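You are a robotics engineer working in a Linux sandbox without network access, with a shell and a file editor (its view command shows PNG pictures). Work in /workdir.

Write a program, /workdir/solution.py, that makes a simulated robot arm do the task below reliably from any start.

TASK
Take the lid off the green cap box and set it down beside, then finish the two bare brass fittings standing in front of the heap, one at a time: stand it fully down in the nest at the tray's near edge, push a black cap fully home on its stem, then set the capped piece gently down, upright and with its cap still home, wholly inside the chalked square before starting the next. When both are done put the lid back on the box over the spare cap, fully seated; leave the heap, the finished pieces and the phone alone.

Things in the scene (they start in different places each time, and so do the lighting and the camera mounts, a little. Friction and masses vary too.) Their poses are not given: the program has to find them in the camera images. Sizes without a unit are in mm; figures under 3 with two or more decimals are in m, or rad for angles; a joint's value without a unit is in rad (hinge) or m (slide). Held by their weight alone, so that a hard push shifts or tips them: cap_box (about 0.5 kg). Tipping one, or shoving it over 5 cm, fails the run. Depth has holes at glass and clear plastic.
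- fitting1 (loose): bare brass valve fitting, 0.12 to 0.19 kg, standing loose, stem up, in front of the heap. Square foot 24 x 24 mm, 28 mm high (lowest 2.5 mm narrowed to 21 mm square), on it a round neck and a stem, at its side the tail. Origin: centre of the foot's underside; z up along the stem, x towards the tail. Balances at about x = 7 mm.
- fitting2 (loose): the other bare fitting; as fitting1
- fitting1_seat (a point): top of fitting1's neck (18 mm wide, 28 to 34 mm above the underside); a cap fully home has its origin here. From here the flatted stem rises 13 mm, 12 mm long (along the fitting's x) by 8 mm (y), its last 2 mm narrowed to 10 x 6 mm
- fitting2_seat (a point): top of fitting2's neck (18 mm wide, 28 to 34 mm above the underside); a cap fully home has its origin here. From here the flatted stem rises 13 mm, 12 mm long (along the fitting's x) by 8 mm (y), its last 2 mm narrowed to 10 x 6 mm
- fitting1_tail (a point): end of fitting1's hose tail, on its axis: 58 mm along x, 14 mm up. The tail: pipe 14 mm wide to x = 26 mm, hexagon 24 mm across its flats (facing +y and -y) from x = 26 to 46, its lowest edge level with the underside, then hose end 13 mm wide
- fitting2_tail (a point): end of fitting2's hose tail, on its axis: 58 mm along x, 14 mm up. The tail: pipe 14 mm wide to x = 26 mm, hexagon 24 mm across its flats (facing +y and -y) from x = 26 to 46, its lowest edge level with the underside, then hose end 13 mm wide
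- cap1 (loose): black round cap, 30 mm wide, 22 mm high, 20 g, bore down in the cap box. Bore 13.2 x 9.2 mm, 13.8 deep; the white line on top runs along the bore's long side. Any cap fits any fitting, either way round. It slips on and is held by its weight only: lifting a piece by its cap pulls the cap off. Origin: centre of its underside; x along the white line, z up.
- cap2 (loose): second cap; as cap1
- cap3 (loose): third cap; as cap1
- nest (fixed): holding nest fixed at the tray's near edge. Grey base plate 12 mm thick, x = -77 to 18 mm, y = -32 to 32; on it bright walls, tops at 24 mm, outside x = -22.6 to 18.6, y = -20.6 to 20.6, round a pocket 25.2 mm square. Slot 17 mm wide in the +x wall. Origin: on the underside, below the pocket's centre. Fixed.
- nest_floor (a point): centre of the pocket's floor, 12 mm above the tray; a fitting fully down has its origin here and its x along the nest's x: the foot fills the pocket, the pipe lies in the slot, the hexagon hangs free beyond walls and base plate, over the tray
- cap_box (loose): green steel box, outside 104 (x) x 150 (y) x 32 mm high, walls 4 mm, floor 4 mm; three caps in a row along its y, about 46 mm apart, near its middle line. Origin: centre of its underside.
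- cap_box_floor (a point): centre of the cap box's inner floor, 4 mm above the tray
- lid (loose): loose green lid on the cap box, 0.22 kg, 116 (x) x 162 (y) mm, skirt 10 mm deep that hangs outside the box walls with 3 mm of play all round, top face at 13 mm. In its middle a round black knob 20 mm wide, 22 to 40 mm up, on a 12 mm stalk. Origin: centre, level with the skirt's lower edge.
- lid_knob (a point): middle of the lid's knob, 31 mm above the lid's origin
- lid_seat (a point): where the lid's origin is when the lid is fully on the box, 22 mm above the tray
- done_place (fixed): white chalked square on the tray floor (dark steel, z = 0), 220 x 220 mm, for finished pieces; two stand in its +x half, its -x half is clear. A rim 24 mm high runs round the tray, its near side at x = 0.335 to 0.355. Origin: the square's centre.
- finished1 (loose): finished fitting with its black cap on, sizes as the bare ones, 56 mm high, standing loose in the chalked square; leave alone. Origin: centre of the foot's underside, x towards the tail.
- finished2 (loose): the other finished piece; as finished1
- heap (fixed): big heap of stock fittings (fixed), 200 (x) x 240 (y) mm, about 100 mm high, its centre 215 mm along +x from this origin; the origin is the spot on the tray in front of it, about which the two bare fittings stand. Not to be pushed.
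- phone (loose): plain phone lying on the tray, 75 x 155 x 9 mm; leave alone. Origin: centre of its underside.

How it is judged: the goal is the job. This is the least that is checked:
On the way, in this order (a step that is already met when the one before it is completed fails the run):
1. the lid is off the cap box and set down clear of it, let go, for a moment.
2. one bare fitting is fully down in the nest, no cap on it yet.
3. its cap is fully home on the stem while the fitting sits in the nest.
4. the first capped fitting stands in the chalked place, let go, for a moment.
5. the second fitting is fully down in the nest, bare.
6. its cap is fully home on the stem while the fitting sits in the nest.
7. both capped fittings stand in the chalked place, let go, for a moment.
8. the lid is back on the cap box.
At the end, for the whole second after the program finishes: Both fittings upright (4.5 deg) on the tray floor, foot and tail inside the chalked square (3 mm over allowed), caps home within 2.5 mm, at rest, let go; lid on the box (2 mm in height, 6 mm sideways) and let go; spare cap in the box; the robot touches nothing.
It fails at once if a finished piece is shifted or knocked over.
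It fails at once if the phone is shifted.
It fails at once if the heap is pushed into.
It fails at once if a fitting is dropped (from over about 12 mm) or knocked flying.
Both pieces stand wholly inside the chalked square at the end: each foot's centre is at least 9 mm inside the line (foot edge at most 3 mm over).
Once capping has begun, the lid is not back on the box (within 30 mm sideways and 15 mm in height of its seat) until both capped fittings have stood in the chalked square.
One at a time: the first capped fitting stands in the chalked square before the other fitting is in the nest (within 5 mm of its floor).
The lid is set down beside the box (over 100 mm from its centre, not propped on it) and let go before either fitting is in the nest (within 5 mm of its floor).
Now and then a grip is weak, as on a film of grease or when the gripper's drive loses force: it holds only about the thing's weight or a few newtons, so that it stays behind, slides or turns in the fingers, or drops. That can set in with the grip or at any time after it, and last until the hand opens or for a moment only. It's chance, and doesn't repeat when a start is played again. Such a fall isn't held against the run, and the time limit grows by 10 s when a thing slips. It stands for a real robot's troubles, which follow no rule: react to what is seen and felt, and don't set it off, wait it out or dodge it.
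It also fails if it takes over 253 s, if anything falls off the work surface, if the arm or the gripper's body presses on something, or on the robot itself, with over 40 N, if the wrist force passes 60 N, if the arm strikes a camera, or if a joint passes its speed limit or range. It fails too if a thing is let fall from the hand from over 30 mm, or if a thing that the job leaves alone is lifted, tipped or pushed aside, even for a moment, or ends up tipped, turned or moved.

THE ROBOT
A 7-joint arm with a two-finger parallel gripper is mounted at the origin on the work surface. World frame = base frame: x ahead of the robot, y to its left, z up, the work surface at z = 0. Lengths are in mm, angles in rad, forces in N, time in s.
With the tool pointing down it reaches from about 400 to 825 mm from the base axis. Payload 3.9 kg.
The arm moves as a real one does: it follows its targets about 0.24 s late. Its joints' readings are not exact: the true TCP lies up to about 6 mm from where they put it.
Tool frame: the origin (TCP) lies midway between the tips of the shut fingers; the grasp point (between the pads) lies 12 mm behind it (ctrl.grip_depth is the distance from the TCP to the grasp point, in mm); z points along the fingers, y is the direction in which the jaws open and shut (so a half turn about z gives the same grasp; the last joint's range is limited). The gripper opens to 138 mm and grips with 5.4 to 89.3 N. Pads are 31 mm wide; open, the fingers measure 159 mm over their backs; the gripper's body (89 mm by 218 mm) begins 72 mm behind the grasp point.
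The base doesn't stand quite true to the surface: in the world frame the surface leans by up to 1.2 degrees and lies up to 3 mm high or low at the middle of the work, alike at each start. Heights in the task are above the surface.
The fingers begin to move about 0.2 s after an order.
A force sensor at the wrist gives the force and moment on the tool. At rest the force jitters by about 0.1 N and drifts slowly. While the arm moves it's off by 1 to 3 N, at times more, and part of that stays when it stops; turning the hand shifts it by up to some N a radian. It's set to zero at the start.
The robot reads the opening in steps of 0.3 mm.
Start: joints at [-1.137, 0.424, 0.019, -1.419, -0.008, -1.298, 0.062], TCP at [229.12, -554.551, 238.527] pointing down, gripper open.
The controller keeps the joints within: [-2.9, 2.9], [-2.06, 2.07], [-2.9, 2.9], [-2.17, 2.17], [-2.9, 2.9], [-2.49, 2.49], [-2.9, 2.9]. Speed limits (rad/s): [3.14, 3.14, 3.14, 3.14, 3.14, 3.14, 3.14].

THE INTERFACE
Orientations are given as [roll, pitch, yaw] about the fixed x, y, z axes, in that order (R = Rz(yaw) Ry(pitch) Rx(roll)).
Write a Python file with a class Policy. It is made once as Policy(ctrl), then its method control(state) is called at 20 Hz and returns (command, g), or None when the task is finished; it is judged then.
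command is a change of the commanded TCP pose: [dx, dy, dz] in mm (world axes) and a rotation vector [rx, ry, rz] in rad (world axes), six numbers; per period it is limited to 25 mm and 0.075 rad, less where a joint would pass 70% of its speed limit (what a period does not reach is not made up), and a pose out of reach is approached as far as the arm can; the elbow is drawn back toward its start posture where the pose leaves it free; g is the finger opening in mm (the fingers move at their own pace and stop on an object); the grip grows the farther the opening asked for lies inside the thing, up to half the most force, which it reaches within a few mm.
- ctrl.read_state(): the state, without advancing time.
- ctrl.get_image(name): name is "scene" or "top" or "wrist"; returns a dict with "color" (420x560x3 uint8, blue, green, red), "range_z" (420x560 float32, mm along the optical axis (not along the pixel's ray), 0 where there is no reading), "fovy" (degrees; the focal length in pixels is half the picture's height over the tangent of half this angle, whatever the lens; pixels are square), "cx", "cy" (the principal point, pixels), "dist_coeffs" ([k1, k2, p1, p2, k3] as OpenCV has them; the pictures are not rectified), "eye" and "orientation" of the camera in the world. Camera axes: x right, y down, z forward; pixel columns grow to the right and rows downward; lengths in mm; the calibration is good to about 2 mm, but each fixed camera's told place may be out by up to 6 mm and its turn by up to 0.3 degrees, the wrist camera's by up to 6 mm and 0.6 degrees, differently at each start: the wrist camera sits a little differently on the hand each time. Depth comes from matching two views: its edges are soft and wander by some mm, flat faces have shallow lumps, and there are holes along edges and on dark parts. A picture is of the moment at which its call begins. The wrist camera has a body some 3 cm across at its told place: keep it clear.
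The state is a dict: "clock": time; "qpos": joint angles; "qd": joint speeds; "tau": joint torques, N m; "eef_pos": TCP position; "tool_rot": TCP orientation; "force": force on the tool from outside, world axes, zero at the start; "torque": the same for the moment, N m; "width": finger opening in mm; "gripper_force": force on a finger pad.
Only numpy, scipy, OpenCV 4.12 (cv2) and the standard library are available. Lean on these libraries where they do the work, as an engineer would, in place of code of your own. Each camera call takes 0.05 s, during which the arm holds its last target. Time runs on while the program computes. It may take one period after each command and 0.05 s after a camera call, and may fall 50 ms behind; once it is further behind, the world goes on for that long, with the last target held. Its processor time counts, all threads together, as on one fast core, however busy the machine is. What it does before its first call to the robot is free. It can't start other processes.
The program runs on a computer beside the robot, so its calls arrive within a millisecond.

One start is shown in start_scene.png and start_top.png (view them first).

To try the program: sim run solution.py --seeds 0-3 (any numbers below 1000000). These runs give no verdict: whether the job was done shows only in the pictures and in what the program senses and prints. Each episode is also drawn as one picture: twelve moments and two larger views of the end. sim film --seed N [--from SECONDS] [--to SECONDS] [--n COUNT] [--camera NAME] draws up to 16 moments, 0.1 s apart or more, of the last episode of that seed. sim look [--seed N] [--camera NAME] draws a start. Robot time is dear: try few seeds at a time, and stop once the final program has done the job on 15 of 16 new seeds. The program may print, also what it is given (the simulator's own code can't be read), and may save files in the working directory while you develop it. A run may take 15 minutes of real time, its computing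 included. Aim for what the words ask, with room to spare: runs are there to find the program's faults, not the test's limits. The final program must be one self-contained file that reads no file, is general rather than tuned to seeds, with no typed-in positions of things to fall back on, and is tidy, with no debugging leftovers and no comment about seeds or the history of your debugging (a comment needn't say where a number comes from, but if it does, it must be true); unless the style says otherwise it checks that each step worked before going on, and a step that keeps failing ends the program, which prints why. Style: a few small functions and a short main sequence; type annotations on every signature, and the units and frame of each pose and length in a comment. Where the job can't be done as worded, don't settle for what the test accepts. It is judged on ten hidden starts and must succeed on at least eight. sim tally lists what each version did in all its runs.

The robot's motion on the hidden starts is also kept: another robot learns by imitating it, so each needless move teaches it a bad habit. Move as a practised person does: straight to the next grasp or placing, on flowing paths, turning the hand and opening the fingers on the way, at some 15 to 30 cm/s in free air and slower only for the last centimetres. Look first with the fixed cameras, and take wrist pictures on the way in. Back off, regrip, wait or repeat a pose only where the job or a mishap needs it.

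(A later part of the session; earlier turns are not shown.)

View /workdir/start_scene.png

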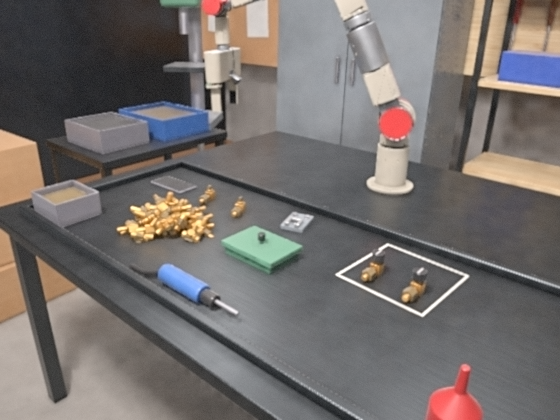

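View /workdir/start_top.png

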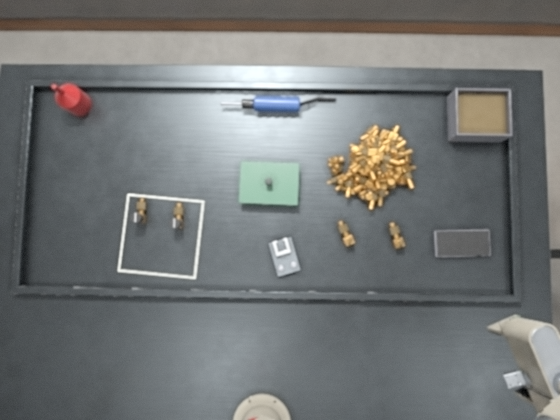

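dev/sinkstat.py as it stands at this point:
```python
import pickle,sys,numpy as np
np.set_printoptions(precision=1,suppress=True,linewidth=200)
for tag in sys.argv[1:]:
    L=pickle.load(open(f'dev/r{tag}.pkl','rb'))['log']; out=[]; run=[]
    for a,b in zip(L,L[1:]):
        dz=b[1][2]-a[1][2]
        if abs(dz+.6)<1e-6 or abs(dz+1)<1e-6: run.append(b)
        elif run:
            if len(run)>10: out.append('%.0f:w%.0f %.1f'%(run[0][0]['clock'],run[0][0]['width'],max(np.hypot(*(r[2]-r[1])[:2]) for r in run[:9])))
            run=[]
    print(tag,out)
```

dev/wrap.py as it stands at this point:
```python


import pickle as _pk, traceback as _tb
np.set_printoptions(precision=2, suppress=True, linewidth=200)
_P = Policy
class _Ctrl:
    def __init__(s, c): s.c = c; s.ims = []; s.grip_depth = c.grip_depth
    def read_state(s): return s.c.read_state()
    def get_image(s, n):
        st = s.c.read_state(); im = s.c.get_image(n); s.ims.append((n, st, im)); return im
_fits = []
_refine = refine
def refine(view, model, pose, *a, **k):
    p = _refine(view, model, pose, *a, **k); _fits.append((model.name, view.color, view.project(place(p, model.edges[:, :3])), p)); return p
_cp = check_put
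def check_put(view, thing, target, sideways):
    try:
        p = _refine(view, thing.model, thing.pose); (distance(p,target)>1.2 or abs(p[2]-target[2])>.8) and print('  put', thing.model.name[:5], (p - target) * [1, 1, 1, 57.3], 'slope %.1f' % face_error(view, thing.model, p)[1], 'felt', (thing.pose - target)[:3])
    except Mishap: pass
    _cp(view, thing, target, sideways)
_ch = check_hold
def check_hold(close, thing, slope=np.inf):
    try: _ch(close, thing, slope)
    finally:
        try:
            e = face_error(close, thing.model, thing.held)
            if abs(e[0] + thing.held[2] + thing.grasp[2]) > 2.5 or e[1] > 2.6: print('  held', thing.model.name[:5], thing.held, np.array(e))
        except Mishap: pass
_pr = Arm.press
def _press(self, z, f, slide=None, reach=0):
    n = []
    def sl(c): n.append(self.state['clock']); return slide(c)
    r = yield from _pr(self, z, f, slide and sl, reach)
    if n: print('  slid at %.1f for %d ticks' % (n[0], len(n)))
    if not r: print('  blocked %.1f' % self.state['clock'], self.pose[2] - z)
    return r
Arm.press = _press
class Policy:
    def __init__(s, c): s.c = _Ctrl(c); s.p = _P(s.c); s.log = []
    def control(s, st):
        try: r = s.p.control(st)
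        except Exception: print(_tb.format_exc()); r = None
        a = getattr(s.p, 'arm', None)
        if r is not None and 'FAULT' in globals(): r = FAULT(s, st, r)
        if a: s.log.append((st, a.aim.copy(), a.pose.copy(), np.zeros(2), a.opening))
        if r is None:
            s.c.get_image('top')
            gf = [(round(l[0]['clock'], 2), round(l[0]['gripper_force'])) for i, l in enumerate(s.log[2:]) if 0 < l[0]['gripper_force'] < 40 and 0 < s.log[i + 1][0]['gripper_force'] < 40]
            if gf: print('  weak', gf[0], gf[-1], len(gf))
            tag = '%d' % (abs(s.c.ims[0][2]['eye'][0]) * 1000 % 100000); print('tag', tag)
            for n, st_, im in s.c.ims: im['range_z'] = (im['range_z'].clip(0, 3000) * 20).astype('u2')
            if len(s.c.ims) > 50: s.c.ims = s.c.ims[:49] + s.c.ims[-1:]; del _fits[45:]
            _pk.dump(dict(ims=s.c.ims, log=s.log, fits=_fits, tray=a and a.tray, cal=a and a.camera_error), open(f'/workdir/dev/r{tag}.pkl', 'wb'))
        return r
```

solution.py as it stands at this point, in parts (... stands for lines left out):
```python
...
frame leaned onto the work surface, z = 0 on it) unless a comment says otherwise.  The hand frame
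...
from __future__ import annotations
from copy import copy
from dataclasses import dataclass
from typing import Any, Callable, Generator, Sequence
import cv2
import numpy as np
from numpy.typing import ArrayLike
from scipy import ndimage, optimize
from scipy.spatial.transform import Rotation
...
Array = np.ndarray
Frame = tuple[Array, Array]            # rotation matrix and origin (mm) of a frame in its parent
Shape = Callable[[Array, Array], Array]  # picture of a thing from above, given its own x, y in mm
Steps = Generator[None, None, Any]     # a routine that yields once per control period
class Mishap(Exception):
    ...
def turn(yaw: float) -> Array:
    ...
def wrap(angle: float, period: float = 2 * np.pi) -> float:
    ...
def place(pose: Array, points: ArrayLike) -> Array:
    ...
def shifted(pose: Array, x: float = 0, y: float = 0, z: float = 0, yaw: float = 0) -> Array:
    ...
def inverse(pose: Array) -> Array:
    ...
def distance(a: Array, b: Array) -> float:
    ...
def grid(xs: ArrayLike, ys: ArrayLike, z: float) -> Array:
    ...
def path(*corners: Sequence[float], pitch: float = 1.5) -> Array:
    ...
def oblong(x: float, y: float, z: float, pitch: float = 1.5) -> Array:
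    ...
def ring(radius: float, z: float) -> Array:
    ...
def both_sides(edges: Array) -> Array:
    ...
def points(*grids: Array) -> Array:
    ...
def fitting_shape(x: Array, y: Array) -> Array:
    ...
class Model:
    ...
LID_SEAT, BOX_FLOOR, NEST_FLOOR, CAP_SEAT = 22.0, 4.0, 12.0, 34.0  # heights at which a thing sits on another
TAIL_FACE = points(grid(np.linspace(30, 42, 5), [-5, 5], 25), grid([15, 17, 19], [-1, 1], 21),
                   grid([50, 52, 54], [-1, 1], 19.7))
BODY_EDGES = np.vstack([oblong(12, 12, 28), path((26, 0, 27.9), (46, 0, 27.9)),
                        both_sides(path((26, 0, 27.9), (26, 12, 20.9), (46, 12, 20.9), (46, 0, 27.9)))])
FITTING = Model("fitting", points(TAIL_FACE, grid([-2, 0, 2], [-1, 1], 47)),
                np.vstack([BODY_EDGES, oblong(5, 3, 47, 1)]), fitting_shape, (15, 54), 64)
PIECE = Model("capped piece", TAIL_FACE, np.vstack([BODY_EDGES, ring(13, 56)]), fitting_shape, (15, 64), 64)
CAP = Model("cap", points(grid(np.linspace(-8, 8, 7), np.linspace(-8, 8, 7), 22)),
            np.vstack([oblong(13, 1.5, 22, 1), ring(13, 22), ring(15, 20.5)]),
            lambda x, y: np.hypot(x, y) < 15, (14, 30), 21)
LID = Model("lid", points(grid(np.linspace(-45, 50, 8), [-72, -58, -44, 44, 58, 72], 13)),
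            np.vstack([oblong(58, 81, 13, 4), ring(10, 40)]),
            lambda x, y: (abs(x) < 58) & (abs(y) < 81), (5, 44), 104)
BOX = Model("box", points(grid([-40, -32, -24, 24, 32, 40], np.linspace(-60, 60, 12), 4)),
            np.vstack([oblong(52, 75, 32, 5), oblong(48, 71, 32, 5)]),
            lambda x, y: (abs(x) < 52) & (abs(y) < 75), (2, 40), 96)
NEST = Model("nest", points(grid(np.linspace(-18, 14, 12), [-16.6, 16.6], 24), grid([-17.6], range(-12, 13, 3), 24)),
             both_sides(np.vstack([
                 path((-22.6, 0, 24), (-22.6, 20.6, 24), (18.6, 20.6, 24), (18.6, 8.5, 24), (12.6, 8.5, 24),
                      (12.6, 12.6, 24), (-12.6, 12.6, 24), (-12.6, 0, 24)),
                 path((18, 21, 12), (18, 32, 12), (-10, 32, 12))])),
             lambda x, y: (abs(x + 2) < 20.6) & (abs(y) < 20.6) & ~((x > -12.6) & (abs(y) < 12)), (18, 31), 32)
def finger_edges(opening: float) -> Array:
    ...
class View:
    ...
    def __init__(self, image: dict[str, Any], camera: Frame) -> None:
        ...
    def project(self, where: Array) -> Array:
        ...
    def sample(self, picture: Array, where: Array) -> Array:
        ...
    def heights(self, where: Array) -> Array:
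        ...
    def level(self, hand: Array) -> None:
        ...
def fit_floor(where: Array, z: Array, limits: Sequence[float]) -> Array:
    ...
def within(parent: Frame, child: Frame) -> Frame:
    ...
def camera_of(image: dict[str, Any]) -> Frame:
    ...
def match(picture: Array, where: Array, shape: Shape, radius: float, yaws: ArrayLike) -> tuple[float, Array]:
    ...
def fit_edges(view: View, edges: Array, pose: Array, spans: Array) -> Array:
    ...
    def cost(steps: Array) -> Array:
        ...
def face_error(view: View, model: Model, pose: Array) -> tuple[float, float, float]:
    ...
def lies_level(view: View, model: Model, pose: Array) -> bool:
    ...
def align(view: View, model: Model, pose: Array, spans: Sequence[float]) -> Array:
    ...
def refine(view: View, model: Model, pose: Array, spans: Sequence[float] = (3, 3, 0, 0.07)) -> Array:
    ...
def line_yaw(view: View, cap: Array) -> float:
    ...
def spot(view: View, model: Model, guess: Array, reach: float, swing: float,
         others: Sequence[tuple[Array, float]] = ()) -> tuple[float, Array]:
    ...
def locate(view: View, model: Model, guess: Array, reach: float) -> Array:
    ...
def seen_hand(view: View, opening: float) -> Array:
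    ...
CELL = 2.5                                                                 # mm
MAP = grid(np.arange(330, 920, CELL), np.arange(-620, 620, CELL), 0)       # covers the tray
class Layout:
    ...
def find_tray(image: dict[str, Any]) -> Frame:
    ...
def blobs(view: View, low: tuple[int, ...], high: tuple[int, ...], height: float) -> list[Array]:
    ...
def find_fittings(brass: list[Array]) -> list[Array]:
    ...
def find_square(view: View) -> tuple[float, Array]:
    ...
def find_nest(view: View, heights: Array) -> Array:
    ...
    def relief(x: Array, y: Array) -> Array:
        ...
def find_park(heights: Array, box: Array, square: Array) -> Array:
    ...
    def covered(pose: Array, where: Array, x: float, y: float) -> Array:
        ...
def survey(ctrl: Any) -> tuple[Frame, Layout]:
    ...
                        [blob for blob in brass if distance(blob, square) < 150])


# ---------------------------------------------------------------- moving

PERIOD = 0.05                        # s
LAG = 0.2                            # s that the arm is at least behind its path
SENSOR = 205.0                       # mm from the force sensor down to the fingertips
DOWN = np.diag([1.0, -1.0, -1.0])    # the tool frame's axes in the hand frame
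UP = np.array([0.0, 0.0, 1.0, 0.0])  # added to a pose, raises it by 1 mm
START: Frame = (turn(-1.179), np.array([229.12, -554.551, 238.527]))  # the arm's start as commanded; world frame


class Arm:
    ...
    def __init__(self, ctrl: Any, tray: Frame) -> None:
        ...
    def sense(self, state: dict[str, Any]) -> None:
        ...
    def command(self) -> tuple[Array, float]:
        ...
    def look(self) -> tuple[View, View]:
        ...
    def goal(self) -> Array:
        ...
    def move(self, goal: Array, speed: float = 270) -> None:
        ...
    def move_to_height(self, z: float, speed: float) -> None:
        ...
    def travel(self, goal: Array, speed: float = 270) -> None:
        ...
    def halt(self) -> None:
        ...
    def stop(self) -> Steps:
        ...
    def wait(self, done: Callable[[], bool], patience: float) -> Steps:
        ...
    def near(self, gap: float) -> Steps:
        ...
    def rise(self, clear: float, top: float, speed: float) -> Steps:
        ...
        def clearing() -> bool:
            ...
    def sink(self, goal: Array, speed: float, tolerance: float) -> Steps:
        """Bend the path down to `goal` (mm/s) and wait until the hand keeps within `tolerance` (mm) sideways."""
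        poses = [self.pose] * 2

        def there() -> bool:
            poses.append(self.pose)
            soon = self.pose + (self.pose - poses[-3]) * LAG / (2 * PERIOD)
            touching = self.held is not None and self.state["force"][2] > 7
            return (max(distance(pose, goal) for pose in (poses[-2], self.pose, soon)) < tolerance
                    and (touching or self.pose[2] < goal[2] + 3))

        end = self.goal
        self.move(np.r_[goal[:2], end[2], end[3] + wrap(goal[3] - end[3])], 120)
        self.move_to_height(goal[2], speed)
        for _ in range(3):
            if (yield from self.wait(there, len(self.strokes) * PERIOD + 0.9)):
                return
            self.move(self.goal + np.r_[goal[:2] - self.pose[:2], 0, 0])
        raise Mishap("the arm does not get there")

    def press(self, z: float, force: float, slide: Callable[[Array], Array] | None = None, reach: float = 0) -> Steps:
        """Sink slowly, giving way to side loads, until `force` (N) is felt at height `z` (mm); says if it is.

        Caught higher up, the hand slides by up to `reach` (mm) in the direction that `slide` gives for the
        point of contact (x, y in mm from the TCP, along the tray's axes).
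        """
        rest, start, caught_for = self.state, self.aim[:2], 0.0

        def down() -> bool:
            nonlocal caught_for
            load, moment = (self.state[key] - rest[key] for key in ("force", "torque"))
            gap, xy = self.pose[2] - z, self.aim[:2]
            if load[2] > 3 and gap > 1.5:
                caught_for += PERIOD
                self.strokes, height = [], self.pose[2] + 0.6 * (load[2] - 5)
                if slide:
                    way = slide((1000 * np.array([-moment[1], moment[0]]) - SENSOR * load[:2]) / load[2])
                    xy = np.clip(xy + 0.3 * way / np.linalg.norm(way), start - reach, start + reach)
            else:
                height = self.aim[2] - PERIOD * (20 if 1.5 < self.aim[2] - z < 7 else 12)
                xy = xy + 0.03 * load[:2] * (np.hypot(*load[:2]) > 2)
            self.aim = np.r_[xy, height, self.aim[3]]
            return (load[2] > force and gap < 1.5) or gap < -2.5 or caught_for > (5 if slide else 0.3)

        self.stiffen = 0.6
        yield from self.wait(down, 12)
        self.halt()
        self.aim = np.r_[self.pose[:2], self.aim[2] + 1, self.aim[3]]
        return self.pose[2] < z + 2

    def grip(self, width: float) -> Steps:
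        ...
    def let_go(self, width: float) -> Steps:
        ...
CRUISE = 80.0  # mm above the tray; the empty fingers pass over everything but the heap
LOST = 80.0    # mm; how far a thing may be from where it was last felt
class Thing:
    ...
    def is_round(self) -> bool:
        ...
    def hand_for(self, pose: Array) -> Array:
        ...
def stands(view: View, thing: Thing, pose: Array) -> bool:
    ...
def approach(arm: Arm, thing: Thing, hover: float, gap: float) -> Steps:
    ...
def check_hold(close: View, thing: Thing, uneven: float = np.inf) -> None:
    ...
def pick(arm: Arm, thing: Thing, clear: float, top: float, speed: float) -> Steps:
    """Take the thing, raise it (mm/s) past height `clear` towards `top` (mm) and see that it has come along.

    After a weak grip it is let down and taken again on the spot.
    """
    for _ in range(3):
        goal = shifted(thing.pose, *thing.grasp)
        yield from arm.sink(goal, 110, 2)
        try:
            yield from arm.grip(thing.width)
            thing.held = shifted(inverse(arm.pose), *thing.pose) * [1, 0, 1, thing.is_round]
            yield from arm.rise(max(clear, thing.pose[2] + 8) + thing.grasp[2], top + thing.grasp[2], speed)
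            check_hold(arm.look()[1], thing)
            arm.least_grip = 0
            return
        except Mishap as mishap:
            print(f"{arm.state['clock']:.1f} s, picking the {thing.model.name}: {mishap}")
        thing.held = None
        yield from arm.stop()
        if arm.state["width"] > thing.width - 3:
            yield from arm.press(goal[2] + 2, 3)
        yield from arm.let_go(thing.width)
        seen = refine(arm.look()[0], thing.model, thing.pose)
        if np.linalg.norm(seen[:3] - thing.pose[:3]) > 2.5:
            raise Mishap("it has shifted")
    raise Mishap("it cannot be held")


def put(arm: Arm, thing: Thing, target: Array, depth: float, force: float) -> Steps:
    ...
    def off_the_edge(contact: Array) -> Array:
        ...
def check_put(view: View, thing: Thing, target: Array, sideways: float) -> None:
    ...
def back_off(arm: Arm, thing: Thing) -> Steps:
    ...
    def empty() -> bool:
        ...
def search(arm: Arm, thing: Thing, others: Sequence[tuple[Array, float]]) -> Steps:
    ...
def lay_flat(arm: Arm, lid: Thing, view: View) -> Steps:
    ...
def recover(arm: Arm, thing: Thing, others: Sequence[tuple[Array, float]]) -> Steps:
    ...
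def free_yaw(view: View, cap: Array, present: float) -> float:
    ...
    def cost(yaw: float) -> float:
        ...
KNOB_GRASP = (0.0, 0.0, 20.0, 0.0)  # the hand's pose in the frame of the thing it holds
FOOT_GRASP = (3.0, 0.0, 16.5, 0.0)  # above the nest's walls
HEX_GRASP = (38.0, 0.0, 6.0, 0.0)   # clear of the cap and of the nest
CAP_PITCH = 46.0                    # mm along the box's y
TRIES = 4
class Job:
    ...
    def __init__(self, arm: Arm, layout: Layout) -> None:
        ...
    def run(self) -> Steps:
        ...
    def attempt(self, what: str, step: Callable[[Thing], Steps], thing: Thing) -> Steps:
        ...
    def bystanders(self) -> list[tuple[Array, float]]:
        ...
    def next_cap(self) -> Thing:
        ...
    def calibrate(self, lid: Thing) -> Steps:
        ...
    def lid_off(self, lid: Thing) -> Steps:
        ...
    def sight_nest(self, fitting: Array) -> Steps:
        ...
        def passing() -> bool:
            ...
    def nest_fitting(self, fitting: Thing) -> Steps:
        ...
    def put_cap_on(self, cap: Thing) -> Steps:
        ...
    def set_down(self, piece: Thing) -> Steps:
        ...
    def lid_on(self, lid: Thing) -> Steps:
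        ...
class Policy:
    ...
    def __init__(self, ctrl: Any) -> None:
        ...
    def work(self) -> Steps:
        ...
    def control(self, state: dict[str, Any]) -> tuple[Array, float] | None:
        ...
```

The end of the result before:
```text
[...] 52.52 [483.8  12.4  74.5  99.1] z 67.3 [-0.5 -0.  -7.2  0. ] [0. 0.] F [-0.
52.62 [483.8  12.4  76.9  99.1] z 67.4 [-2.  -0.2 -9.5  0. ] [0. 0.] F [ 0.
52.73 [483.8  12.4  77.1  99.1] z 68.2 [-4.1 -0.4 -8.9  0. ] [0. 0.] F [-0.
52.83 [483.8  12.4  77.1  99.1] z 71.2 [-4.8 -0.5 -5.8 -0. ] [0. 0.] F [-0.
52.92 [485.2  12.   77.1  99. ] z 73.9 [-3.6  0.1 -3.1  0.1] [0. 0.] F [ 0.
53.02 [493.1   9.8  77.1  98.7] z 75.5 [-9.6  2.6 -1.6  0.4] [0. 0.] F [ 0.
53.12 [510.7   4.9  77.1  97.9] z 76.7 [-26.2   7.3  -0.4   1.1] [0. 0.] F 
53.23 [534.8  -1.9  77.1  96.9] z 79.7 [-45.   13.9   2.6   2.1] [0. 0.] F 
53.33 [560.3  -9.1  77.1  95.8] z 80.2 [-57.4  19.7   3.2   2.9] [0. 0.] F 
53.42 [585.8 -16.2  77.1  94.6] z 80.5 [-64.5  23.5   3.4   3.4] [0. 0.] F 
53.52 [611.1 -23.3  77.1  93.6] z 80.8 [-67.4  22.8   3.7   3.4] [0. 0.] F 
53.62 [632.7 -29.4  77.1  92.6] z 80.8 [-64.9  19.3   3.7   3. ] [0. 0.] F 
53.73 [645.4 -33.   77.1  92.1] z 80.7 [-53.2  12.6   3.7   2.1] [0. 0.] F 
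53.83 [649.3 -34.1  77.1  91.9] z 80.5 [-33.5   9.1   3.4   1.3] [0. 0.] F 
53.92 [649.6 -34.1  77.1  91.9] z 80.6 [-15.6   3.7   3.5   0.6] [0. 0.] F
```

```bash
cd /workdir && python3 - <<'E'
s=open('solution.py').read()
def rep(a,b):
    global s
    assert s.count(a)==1,(s.count(a),a); s=s.replace(a,b)
rep('''        for _ in range(3):
            if (yield from self.wait(there, len(self.strokes) * PERIOD + 0.9)):
                return
            self.move(self.goal + np.r_[goal[:2] - self.pose[:2], 0, 0])
        raise Mishap("the arm does not get there")
''','''        if not (yield from self.wait(there, len(self.strokes) * PERIOD + 2 * LAG)):
            self.stiffen = STIFFEN
            arrived = yield from self.wait(there, 1.5)
            self.stiffen = 0.0
            if not arrived and np.linalg.norm((self.pose - goal)[:3]) > tolerance + 3:
                raise Mishap("the arm does not get there")
''')
rep("        self.stiffen = 0.6\n","        self.stiffen = STIFFEN\n")
rep('''SENSOR = 205.0 ''','''STIFFEN = 0.6                        # share of the sideways error that is fed back while the joints creep
SENSOR = 205.0 ''')
open('solution.py','w').write(s)
E
cat >> dev/wrap.py <<'E'
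_sk = Arm.sink; _S = []
def _sink(self, goal, speed, tol):
    t = self.state['clock']; yield from _sk(self, goal, speed, tol); _S.append('%.1f' % (self.state['clock'] - t) + '*' * (tol < 1))
    if len(_S) == 18: print('  sinks', ' '.join(_S))
Arm.sink = _sink
E
cat solution.py dev/wrap.py > dev/t.py; sim run dev/t.py --seeds 20,201,203 | grep -v drawn | tee dev/o.txt;  python3 dev/sinkstat.py $(grep tag dev/o.txt | awk '{print $2}')
```

```text
seed 20: ran (80.4 s, 0.15 s of it while the program computed)
  peaks (forces smoothed over 0.04 s; joint_speed as a share of its limit): {'wrist_N': 16.28, 'joint_speed': 0.39}
  printed:
      held fitti [ -2.55   0.   -17.16   0.  ] [-7.26  7.24 -0.13]
    40.7 s, trying to nest the fitting: it slides or turns in the fingers
      blocked 45.3 6.156557139328902
      put cappe [1.05 1.31 0.17 0.91] slope 0.4 felt [1.43 1.79 0.33]
      sinks 1.2 1.1 1.2 1.1 0.6* 1.1 0.8* 1.1 0.5 1.2 1.2 1.0 0.2* 1.1 2.3* 1.1 0.8 1.2
      weak (40.23, 11) (40.23, 11) 1
    tag 66211
seed 201: ran (79.54 s, 0.19 s of it while the program computed)
  peaks (forces smoothed over 0.04 s; joint_speed as a share of its limit): {'wrist_N': 17.84, 'joint_speed': 0.53}
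  printed:
    29.9 s, picking the capped piece: the grip has gone weak
      blocked 30.6 3.3843301313036314
    30.9 s, trying to set the piece down: it has shifted
      held cappe [-41.65   0.    -5.29   0.  ] [ 0.16  4.5  -0.12]
      put cappe [ 5.9  -1.01 -0.07  2.17] slope 0.8 felt [ 0.39 -0.2   1.56]
    45.2 s, picking the fitting: the grip has gone weak
      sinks 2.1 1.1 1.2 1.2 0.6* 1.2 0.8* 1.1 1.2 0.5 1.2 0.0 0.7 0.3* 1.2 1.9* 1.1 0.5
    71.4 s, picking the lid: the grip has gone weak
      blocked 72.5 2.541741869619589
      held lid [  1.08   0.   -23.47   0.01] [-0.03  0.51  0.  ]
      held lid [  0.87   0.   -23.55   0.01] [ 0.    0.47 -0.  ]
      weak (29.97, 11) (45.83, 5) 15
    tag 54241
seed 203: ran (75.78 s, 0.08 s of it while the program computed)
  peaks (forces smoothed over 0.04 s; joint_speed as a share of its limit): {'wrist_N': 10.29, 'joint_speed': 0.4}
  printed:
    22.6 s, picking the cap: the grip has gone weak
      held cap [ 0.54  0.   -1.73  2.35] [ 0.04  0.16 -0.  ]
      held cap [ 0.69  0.   -1.6   2.35] [-0.02  0.43  0.02]
    33.9 s, picking the capped piece: the grip has gone weak
      sinks 2.0 1.1 1.2 0.7 0.6* 1.2 0.0 2.4* 1.1 0.0 0.6 1.2 0.7 0.4* 1.2 2.4* 1.1 0.5
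      weak (22.68, 20) (59.48, 12) 96
    tag 73322
3 run
66211 ['17:w24 0.7', '24:w29 1.0', '44:w24 2.6', '53:w24 0.8', '62:w29 0.9', '77:w19 0.5']
54241 ['17:w24 0.8', '25:w29 0.5', '50:w24 0.6', '58:w29 0.8', '72:w19 6.0', '76:w19 0.7']
73322 ['17:w24 0.3', '23:w29 4.3', '29:w29 1.9', '48:w24 0.7', '58:w30 1.3', '72:w19 0.5']
```

```bash
cd /workdir && python3 - <<'E'
import pickle,numpy as np
np.set_printoptions(precision=2,suppress=True,linewidth=200)
for tag,a,b in (('73322',26.6,30.6),('73322',55.4,59),('66211',59,62.8)):
    L=pickle.load(open(f'dev/r{tag}.pkl','rb'))['log']; S=[l for l in L if a<=l[0]['clock']<=b][::2]; q0=S[-1][0]['qpos']
    print(tag)
    for st,aim,p,_,_ in S: print('%.2f'%st['clock'],'%.1f'%aim[2],(p-aim)[:3].round(1),((st['qpos']-q0)*1000).round(1),'%.0f'%st['force'][2])
E
```

```text
73322
26.63 73.2 [31.5  6.5  2. ] [-159.   -15.7  224.4   85.6 -114.7 -110.9  599.5] -2
26.73 73.6 [28.6  5.6  2.5] [-176.8  -33.2  239.8   59.  -118.2 -102.8  474.4] -2
26.88 71.7 [17.8  0.8  5.7] [-198.7  -56.1  253.7   25.  -120.7  -95.7  309.2] -0
26.98 66.5 [10.9 -4.4 11. ] [-207.1  -66.2  252.6    9.2 -121.   -93.   229.7] -0
27.08 61.3 [ 7.1 -5.1 15.2] [-209.1  -71.   253.    -2.1 -120.9  -85.6  172.6] -1
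27.18 59.1 [ 5.7 -4.8 15. ] [-206.4  -70.9  249.9  -10.1 -121.1  -74.4  140.7] -1
27.28 59.0 [ 5.  -3.9 12.1] [-198.   -68.8  241.4  -17.2 -120.1  -60.4  125.8] -0
27.38 59.0 [ 2.9 -2.6  7.4] [-187.9  -61.9  231.   -22.2 -116.   -50.8  117.2] -1
27.48 59.0 [ 1.6 -1.6  4.1] [-177.7  -56.2  220.1  -23.9 -111.1  -45.   110.9] -1
27.58 59.0 [ 0.8 -0.9  2.1] [-167.9  -52.2  209.1  -23.9 -105.9  -41.9  105.4] -1
27.68 59.0 [-0.3 -0.5  0.7] [-158.6  -49.5  198.3  -23.9 -100.6  -40.4  100.1] -1
27.78 59.0 [-1.5 -0.3 -0.2] [-149.8  -47.6  187.8  -23.9  -95.3  -39.6   95. ] -1
27.88 59.0 [-2.7 -0.1 -1.1] [-141.3  -45.9  177.6  -23.9  -90.3  -39.3   90.3] -1
27.98 59.0 [-3.4 -0.1 -1.6] [-133.3  -44.2  167.8  -22.8  -85.4  -39.6   85.5] 0
28.08 59.0 [-1.2  0.  -1.2] [-125.8  -42.2  158.4  -17.7  -80.9  -38.9   80.7] -1
28.18 59.0 [ 0.9  0.2 -0.7] [-118.6  -40.7  149.3  -13.6  -76.3  -37.    76. ] -1
28.28 59.0 [ 2.3  0.5 -0.4] [-111.5  -40.4  140.6  -11.9  -71.7  -33.1   71.3] -1
28.38 59.0 [ 1.7  1.3 -0.4] [-104.6  -40.4  133.6  -11.7  -67.   -33.1   66.7] -1
28.48 59.0 [ 0.6  2.8 -0.4] [-98.1 -40.5 128.5 -11.7 -62.5 -34.6  62. ] -2
28.58 59.0 [-0.1  4.4 -0.4] [-90.7 -40.3 122.8 -11.2 -58.  -35.7  57.9] -1
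28.68 59.0 [0.3 3.1 0. ] [-84.2 -39.4 112.2  -8.4 -54.2 -36.3  52.1] -1
28.78 59.0 [ 0.4 -0.2  0.1] [-82.7 -38.  102.3  -6.1 -50.4 -36.9  46.7] -1
28.88 59.0 [-0.2 -3.2  0.1] [-78.5 -37.   90.9  -4.8 -47.1 -37.8  43.3] -1
28.98 59.0 [-0.3 -1.5 -0. ] [-70.6 -36.1  85.1  -3.5 -43.4 -38.2  42. ] -1
29.08 59.0 [ 0.4  1.7 -0. ] [-61.2 -35.   80.8  -1.8 -39.7 -37.7  40.9] -1
29.18 58.4 [0.4 1.9 0.6] [-55.1 -34.   73.9  -0.4 -36.5 -37.9  37.6] -0
29.28 57.2 [-0.  -0.   1.8] [-53.1 -33.3  66.6   0.4 -33.1 -38.3  32.7] -1
29.38 56.0 [-0.5 -1.   2.6] [-49.3 -32.   59.7   1.1 -30.1 -38.4  28.8] -1
29.48 54.8 [-0.9 -0.6  3. ] [-43.7 -29.8  53.9   1.7 -27.1 -38.1  26.6] -1
29.58 53.6 [-0.4  0.1  3.2] [-38.1 -27.1  48.4   2.3 -24.4 -34.9  24.6] -1
29.68 52.4 [-0.   0.3  3.2] [-33.4 -24.3  42.9   2.8 -21.8 -31.7  22.1] -1
29.78 51.2 [0.1 0.1 3.3] [-29.3 -21.7  37.3   2.8 -19.1 -28.5  19.2] -1
29.88 49.6 [0.4 0.  3.8] [-25.4 -19.2  32.    2.8 -16.5 -25.2  16.3] -1
29.98 47.6 [ 0.6 -0.   4.7] [-21.4 -16.8  27.    2.8 -13.9 -22.   13.8] -1
30.08 45.6 [0.9 0.1 5.5] [-17.5 -13.9  22.1   2.8 -11.5 -18.2  11.4] -1
30.18 44.0 [1.3 0.1 5.6] [-13.7 -10.5  17.4   2.8  -9.1 -13.9   9.1] -1
30.28 42.8 [1.9 0.1 5.2] [-10.2  -7.   12.8   2.8  -6.8  -9.1   6.8] -1
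30.38 41.6 [2.5 0.1 5. ] [-6.7 -3.9  8.4  2.8 -4.4 -4.7  4.5] -1
30.48 40.4 [2.2 0.1 4.7] [-3.4 -1.4  4.2  1.4 -2.2 -0.5  2.2] -1
30.58 45.2 [-0. -0. -1.] [0. 0. 0. 0. 0. 0. 0.] 8
73322
55.43 75.3 [30.4 -1.2  2.2] [-162.   -20.5  201.    64.8  -99.6  -93.4  433.4] -1
55.58 73.4 [18.6 -1.   5.6] [-178.6  -45.7  222.1   27.7 -104.1  -87.4  274.7] -2
55.68 68.3 [12.3 -1.4 10.9] [-184.1  -56.7  228.2   10.7 -104.9  -82.9  199.9] -1
55.78 63.1 [ 8.  -1.9 15.2] [-184.7  -62.2  227.7   -1.5 -104.8  -75.7  148.8] -0
55.88 60.9 [ 5.9 -2.6 14.8] [-180.7  -62.2  221.5  -10.4 -104.9  -64.   121.2] -0
55.98 60.8 [ 4.8 -3.1 11.9] [-172.4  -60.1  211.1  -17.9 -104.8  -50.4  108.2] -1
56.08 60.8 [ 2.7 -2.3  7.2] [-163.   -53.4  200.5  -22.9 -100.9  -40.9  100.8] -1
56.18 60.8 [ 1.6 -1.3  4. ] [-153.4  -47.8  190.2  -24.5  -96.2  -35.1   95.2] -1
56.28 60.8 [ 0.9 -0.7  2.1] [-144.4  -43.8  180.   -24.5  -91.3  -32.2   90.1] -1
56.38 60.8 [-0.2 -0.4  0.7] [-135.8  -41.1  170.1  -24.6  -86.3  -30.9   85.4] -1
56.48 60.8 [-1.3 -0.2 -0.2] [-127.7  -39.2  160.4  -24.5  -81.4  -30.2   80.7] -1
56.58 60.8 [-2.4 -0.1 -0.9] [-120.   -37.6  151.   -24.5  -76.8  -29.9   76.3] -1
56.68 60.8 [-3.6  0.  -1.7] [-112.7  -35.9  142.2  -24.3  -72.3  -30.2   72. ] -1
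56.78 60.8 [-1.6  0.  -1.3] [-105.9  -34.1  133.6  -19.6  -68.1  -29.8   67.6] -1
56.88 60.8 [ 0.7  0.7 -0.8] [-99.4 -32.5 126.4 -15.2 -64.  -28.4  63.3] -2
56.98 60.8 [ 2.2  2.4 -0.5] [-92.9 -32.1 121.3 -13.3 -59.8 -25.3  59. ] -2
57.08 60.8 [ 2.5  4.  -0.4] [-85.  -32.  114.5 -13.1 -55.1 -23.   54.7] -1
57.18 60.8 [ 0.7  2.2 -0.5] [-79.7 -32.  104.3 -13.2 -51.  -25.   49.1] -1
57.28 60.8 [-0.4 -1.4 -0.4] [-78.2 -32.   94.4 -13.1 -47.6 -25.8  44. ] -1
57.38 60.8 [-2.4 -2.3  0.1] [-72.2 -31.8  85.6 -11.1 -43.9 -33.1  41. ] -1
57.48 60.8 [-1.6 -0.2  0.1] [-64.3 -29.9  80.6  -8.3 -40.3 -33.6  39.7] -1
57.58 60.8 [0.5 0.8 0.1] [-57.5 -27.9  74.3  -5.1 -37.3 -30.7  37.9] -1
57.68 60.8 [2.1 0.7 0.1] [-52.5 -26.8  67.5  -3.4 -34.1 -26.6  34.2] -1
57.78 60.8 [1.3 0.1 0.1] [-48.  -26.7  60.6  -3.4 -30.6 -27.3  30.2] -1
57.88 60.2 [ 0.7 -0.1  0.8] [-43.4 -26.7  54.3  -3.4 -27.3 -27.2  26.7] -1
57.98 59.0 [ 0.2 -0.1  2. ] [-38.6 -26.7  48.5  -3.4 -24.3 -27.2  23.8] -1
58.08 57.8 [-0.6  0.   2.4] [-33.9 -24.9  43.   -3.4 -21.4 -27.2  21.2] -1
58.18 56.6 [-1.3 -0.   2.8] [-29.6 -22.3  37.6  -2.6 -18.8 -28.1  18.7] -0
58.28 55.4 [-0.9 -0.1  3.1] [-25.5 -19.4  32.4  -1.1 -16.4 -26.7  16.1] -0
58.38 54.2 [-0.1 -0.   3.2] [-21.6 -16.4  27.4  -0.1 -13.9 -23.4  13.7] -1
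58.48 53.0 [0.2 0.  3.3] [-17.7 -13.8  22.5  -0.  -11.5 -19.9  11.3] -1
58.58 51.4 [0.6 0.  3.9] [-13.9 -11.5  17.7  -0.   -9.1 -16.5   8.9] -1
58.68 49.4 [0.8 0.1 4.9] [-10.2  -9.3  13.1  -0.   -6.7 -13.3   6.6] -1
58.78 47.4 [1.3 0.1 5.7] [-6.7 -6.6  8.6 -0.  -4.4 -9.4  4.3] -1
58.88 45.8 [1.9 0.1 5.9] [-3.3 -3.4  4.2 -0.  -2.2 -4.9  2.1] -1
58.98 44.6 [2.6 0.2 5.6] [0. 0. 0. 0. 0. 0. 0.] -1
66211
59.00 55.1 [34.   3.7 -0.1] [  97.3  268.9 -127.1  481.    86.2 -202.8 1826.2] 0
59.10 56.1 [35.   3.6  0.3] [  79.9  246.  -100.3  446.    65.9 -189.7 1724.3] -1
59.20 57.1 [35.5  3.6  0.5] [  61.5  222.7  -73.   409.6   46.  -176.2 1615.4] -1
59.30 58.1 [35.8  3.6  0.7] [  42.6  199.5  -46.1  373.    27.2 -162.8 1502.7] -1
59.40 59.2 [35.9  3.6  0.8] [  23.7  176.6  -19.9  336.9    9.9 -149.9 1387.8] -0
59.50 60.2 [36.1  3.6  0.9] [   4.8  154.1    5.3  301.3   -5.8 -137.6 1271.4] -0
59.60 61.2 [36.2  3.6  1. ] [ -13.9  132.    29.5  266.5  -20.  -125.8 1153.7] -1
59.70 62.2 [36.3  3.6  1.1] [ -32.3  110.3   52.6  232.4  -32.5 -114.5 1034.8] -2
59.80 63.2 [36.3  3.6  1.2] [ -50.5   88.9   74.7  198.9  -43.4 -103.8  914.6] -1
59.90 64.3 [36.4  3.6  1.3] [-68.2  67.7  95.7 166.3 -52.7 -93.5 793.1] -2
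60.00 65.3 [36.5  3.6  1.4] [-85.4  46.7 115.5 134.3 -60.4 -83.7 670.5] -1
60.10 66.3 [36.   3.5  1.5] [-102.    25.9  134.1  103.   -66.5  -74.3  547.7] -1
60.20 66.8 [32.6  3.1  2.1] [-117.9    5.3  151.3   72.6  -71.   -65.5  424.1] -1
60.35 64.9 [19.8  1.3  5.5] [-136.8  -21.8  171.    33.8  -74.4  -59.5  260.5] 0
60.45 59.8 [12.9  0.2 10.9] [-143.3  -33.7  176.8   15.9  -74.7  -55.1  181.9] -0
60.55 54.5 [ 8.5 -0.2 15.2] [-144.4  -39.6  177.4    3.3  -74.7  -47.7  126.2] -1
60.65 52.3 [ 6.5  0.2 14.9] [-140.9  -39.6  173.9   -5.7  -74.6  -36.1   95.1] -0
60.75 52.2 [ 5.5 -0.3 11.9] [-132.8  -37.2  163.6  -13.2  -74.7  -21.9   80.8] 0
60.85 52.2 [ 3.1 -0.5  7.1] [-123.4  -30.1  151.5  -18.5  -71.2  -12.2   72.8] -0
60.95 52.2 [ 1.8 -0.4  4. ] [-114.   -24.2  140.   -20.3  -66.8   -6.3   67.2] -1
61.05 52.2 [ 1.  -0.2  2. ] [-105.   -20.1  129.2  -20.4  -62.2   -3.3   62.3] -1
61.15 52.2 [-0.  -0.1  0.8] [-96.6 -17.3 119.  -20.4 -57.6  -1.9  57.8] -1
61.25 52.2 [-1.1 -0.  -0.1] [-88.6 -15.4 109.5 -20.4 -53.1  -1.1  53.4] -1
61.35 52.2 [-2.1  0.4 -0.8] [-81.1 -13.8 101.2 -20.4 -48.8  -0.8  49.2] -1
61.45 52.2 [-2.9  0.2 -1.5] [-73.9 -12.1  92.1 -20.4 -44.6   0.3  45. ] -1
61.55 52.2 [-2.4 -0.1 -1.4] [-67.4 -10.3  83.2 -17.2 -40.6  -1.   40.6] -1
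61.65 52.2 [ 0.4  0.1 -0.8] [-60.9  -8.7  75.  -12.4 -36.9   1.5  36.7] -1
61.75 52.2 [ 2.9  0.5 -0.5] [-54.3  -7.9  66.9  -9.8 -33.    6.6  32.9] -1
61.85 52.2 [ 1.5  0.3 -0.4] [-47.6  -7.8  58.8  -9.5 -28.8   4.2  29. ] -1
61.95 52.2 [ 0.5  0.1 -0.3] [-41.4  -7.9  50.8  -9.4 -25.    3.2  25.1] -1
62.05 52.2 [-0.5 -0.1 -0.2] [-35.5  -7.9  43.5  -9.4 -21.4   2.4  21.5] -1
62.15 52.2 [-1.3 -0.2 -0.1] [-29.8  -7.1  36.7  -7.8 -18.   -0.7  18.2] -1
62.25 52.2 [-0.3 -0.   0.1] [-24.4  -5.6  30.2  -5.  -14.9  -0.6  15. ] -1
62.35 52.2 [0.4 0.1 0.1] [-19.2  -4.1  23.9  -2.8 -11.8  -0.2  11.9] -1
62.45 52.2 [0.5 0.1 0. ] [-14.2  -3.3  17.6  -1.7  -8.6   0.4   8.7] -1
62.55 51.0 [0.1 0.  1.2] [-9.3 -2.7 11.5 -1.2 -5.6  0.   5.6] -1
62.65 49.8 [-0.2 -0.   2.3] [-4.6 -1.9  5.6 -0.6 -2.7  0.   2.7] -1
62.75 48.6 [-0.6 -0.1  2.8] [0. 0. 0. 0. 0. 0. 0.] -1
```

```bash
cd /workdir && python3 - <<'E'
s=open('solution.py').read()
def rep(a,b):
    global s
    assert s.count(a)==1,(s.count(a),a); s=s.replace(a,b)
rep('''        if not (yield from self.wait(there, len(self.strokes) * PERIOD + 2 * LAG)):
            self.stiffen = STIFFEN
            arrived = yield from self.wait(there, 1.5)
            self.stiffen = 0.0
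            if not arrived and np.linalg.norm((self.pose - goal)[:3]) > tolerance + 3:
                raise Mishap("the arm does not get there")
''','''        arrived = yield from self.wait(there, len(self.strokes) * PERIOD + 1.7)
        if not arrived and np.linalg.norm((self.pose - goal)[:3]) > tolerance + 4:
            raise Mishap("the arm does not get there")
''')
rep("        self.stiffen = STIFFEN\n","        self.stiffen = 0.6\n")
rep('''STIFFEN = 0.6                        # share of the sideways error that is fed back while the joints creep
''','')
open('solution.py','w').write(s)
E
cat solution.py dev/wrap.py > dev/t.py; sim run dev/t.py --seeds 201,203 | grep -v drawn | tee dev/o.txt;  python3 dev/sinkstat.py $(grep tag dev/o.txt | awk '{print $2}')
python3 - <<'E'
import pickle,numpy as np
np.set_printoptions(precision=2,suppress=True,linewidth=200)
for tag in ('54241','73322'):
    L=pickle.load(open(f'/workdir/dev/r{tag}.pkl','rb'))['log']
    S=[l for l in L if 28<l[0]['width']<31 and l[1][0]<520 and l[0]['gripper_force']>0 and np.hypot(*(l[2]-l[1])[:2])<6][::2]
    print(tag)
    print(' '.join('%.1f:%.0f(%.1f,%.1f)'%(st['clock'],p[2],*(p-aim)[:2]) for st,aim,p,_,_ in S))
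E
```

```text
seed 201: ran (70.28 s, 0.07 s of it while the program computed)
  peaks (forces smoothed over 0.04 s; joint_speed as a share of its limit): {'wrist_N': 15.95, 'joint_speed': 0.38}
  printed:
      held cappe [-38.35   0.    -6.81   0.  ] [-0.01  6.65  0.17]
      put cappe [ 0.82 -2.66 -0.19  1.07] slope 1.1 felt [-0.8  -1.48 -0.55]
    38.7 s, picking the fitting: the grip has gone weak
      sinks 2.1 1.1 1.2 1.1 0.2* 1.2 0.8* 1.2 0.6 1.2 0.0 0.7 0.2* 1.2 1.9* 1.1 0.6 1.2
      weak (38.73, 12) (39.38, 11) 14
    tag 54241
seed 203: ran (72.09 s, 0.14 s of it while the program computed)
  peaks (forces smoothed over 0.04 s; joint_speed as a share of its limit): {'wrist_N': 14.28, 'joint_speed': 0.4}
  printed:
      put cap [1.44 0.4  0.38 0.54] slope 0.1 felt [1.53 0.12 0.22]
      put cap [1.39 0.54 0.29 0.34] slope 0.3 felt [0.97 0.07 0.22]
      sinks 2.0 1.1 1.2 0.7 0.6* 1.2 2.2* 1.1 0.5 1.2 0.7 0.4* 1.2 2.1* 1.1 0.5 1.2 1.2*
      weak (14.14, 37) (18.59, 37) 87
    tag 73322
2 run
54241 ['17:w24 0.5', '24:w29 0.5', '43:w24 0.7', '52:w29 0.5', '67:w19 0.6']
73322 ['17:w24 0.3', '27:w29 0.9', '45:w24 0.8', '54:w29 0.9', '69:w19 0.7']
54241
23.7:83(5.4,0.4) 23.8:81(2.8,0.3) 23.9:78(2.4,0.2) 24.0:74(1.4,0.1) 24.1:71(0.9,0.0) 24.2:69(0.5,0.0) 24.3:68(0.3,-0.0) 24.4:67(0.1,0.0) 24.5:66(-0.0,0.0) 24.6:65(-0.0,0.0) 24.7:64(-0.0,0.0) 24.8:62(0.0,0.0) 24.9:61(0.0,0.0) 25.0:60(0.0,0.0) 25.1:59(0.0,0.0) 25.2:57(0.0,0.0) 25.3:55(-0.0,0.0) 25.4:53(-0.0,0.0) 25.5:52(0.3,-0.0) 25.6:52(0.0,-0.0) 25.7:52(0.1,-0.0) 44.5:28(0.6,-1.2) 50.2:82(3.8,2.1) 50.3:80(2.4,0.9) 50.4:76(2.1,-1.3) 50.5:72(0.9,-3.6) 50.6:70(0.7,-1.4) 50.7:68(0.4,-1.0) 50.8:67(0.0,-0.5) 50.9:67(-0.5,-0.2) 51.0:67(-1.0,-0.1) 51.1:66(-1.4,-0.1) 51.2:66(-1.8,-0.1) 51.3:66(-2.3,-0.1) 51.4:66(-2.6,-0.2) 51.5:66(-2.7,-0.2) 51.6:66(-1.0,-0.1) 51.7:67(-0.4,0.0) 51.8:67(0.0,0.0) 51.9:67(0.2,0.0) 52.0:66(-0.2,-0.0) 52.1:65(-0.3,-0.0) 52.2:64(0.1,0.0) 52.3:63(0.5,0.1) 52.4:62(1.0,0.1) 52.5:61(1.3,0.1) 52.6:60(1.7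,0.2) 52.7:59(2.6,0.3) 52.8:57(2.4,0.3) 52.9:55(0.1,0.0) 53.0:53(-0.4,-0.0) 53.1:52(0.0,0.0) 53.2:52(0.1,-0.0) 53.3:52(0.0,-0.0)
73322
25.4:70(4.1,-3.2) 25.5:66(2.1,-2.0) 25.6:63(1.3,-1.2) 25.7:62(0.3,-0.6) 25.8:61(-0.7,-0.4) 25.9:60(-1.8,-0.2) 26.0:59(-2.9,-0.2) 26.1:59(-3.8,-0.2) 26.2:59(-2.5,-0.0) 26.3:60(-1.3,0.8) 26.4:60(-0.5,2.4) 26.5:60(0.3,4.9) 26.6:60(1.3,4.5) 26.7:60(1.4,1.9) 26.8:60(1.1,-0.2) 26.9:60(0.8,0.3) 27.0:60(0.5,0.1) 27.1:60(0.3,0.1) 27.2:60(-0.1,0.0) 27.3:59(-0.8,-0.0) 27.4:58(-0.6,-0.0) 27.5:57(-0.1,0.0) 27.6:56(0.1,0.0) 27.7:55(0.3,0.0) 27.8:54(0.5,0.0) 27.9:53(0.8,0.1) 28.0:51(1.3,0.1) 28.1:49(1.9,0.1) 28.2:48(2.4,0.1) 28.3:47(2.8,0.2) 28.4:46(0.0,0.0) 28.5:46(0.0,-0.0) 28.6:46(0.0,0.0) 52.7:70(3.7,-2.8) 52.8:66(2.1,-1.7) 52.9:63(1.2,-1.0) 53.0:62(0.3,-0.5) 53.1:61(-0.7,-0.3) 53.2:60(-1.8,-0.2) 53.3:59(-2.9,-0.1) 53.4:59(-3.8,-0.1) 53.5:59(-2.4,0.2) 53.6:60(-1.1,1.2) 53.7:60(-0.2,3.2) 53.8:60(0.8,3.4) 53.9:60(1.2,1.3) 54.0:60(1.1,0.6) 54.1:60(0.8,0.3) 54.2:60(0.5,0.2) 54.3:60(0.3,0.1) 54.4:60(-0.1,0.0) 54.5:59(-0.8,-0.1) 54.6:58(-0.6,-0.1) 54.7:57(-0.1,0.0) 54.8:56(0.1,0.0) 54.9:55(0.3,0.0) 55.0:54(0.5,0.0) 55.1:52(0.8,0.1) 55.2:51(1.2,0.1) 55.3:49(1.7,0.1) 55.4:48(2.2,0.1) 55.5:47(1.9,0.1) 55.6:46(0.0,0.0) 55.7:46(0.1,0.0) 55.8:46(0.0,0.0)
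```

```bash
cd /workdir && md5sum solution.py; sim run solution.py --seeds 300-303
```

```text
c2e27831e8f59b21f9e9cbd38dc87b45  solution.py
seed 300: ran (68.53 s, 0.08 s of it while the program computed)
  peaks (forces smoothed over 0.04 s; joint_speed as a share of its limit): {'wrist_N': 16.24, 'joint_speed': 0.39}
seed 301: ran (69.57 s, 0.07 s of it while the program computed)
  peaks (forces smoothed over 0.04 s; joint_speed as a share of its limit): {'wrist_N': 13.99, 'joint_speed': 0.37}
  printed:
    47.6 s, picking the cap: the grip has gone weak
seed 302: ran (67.18 s, 0.07 s of it while the program computed)
  peaks (forces smoothed over 0.04 s; joint_speed as a share of its limit): {'wrist_N': 15.72, 'joint_speed': 0.36}
seed 303: ran (67.78 s, 0.07 s of it while the program computed)
  peaks (forces smoothed over 0.04 s; joint_speed as a share of its limit): {'wrist_N': 17.1, 'joint_speed': 0.39}
seed 300 drawn, picture: /workdir/pics/film_100_300.png
seed 301 drawn, picture: /workdir/pics/film_100_301.png
seed 302 drawn, picture: /workdir/pics/film_100_302.png
seed 303 drawn, picture: /workdir/pics/film_100_303.png
4 run
```

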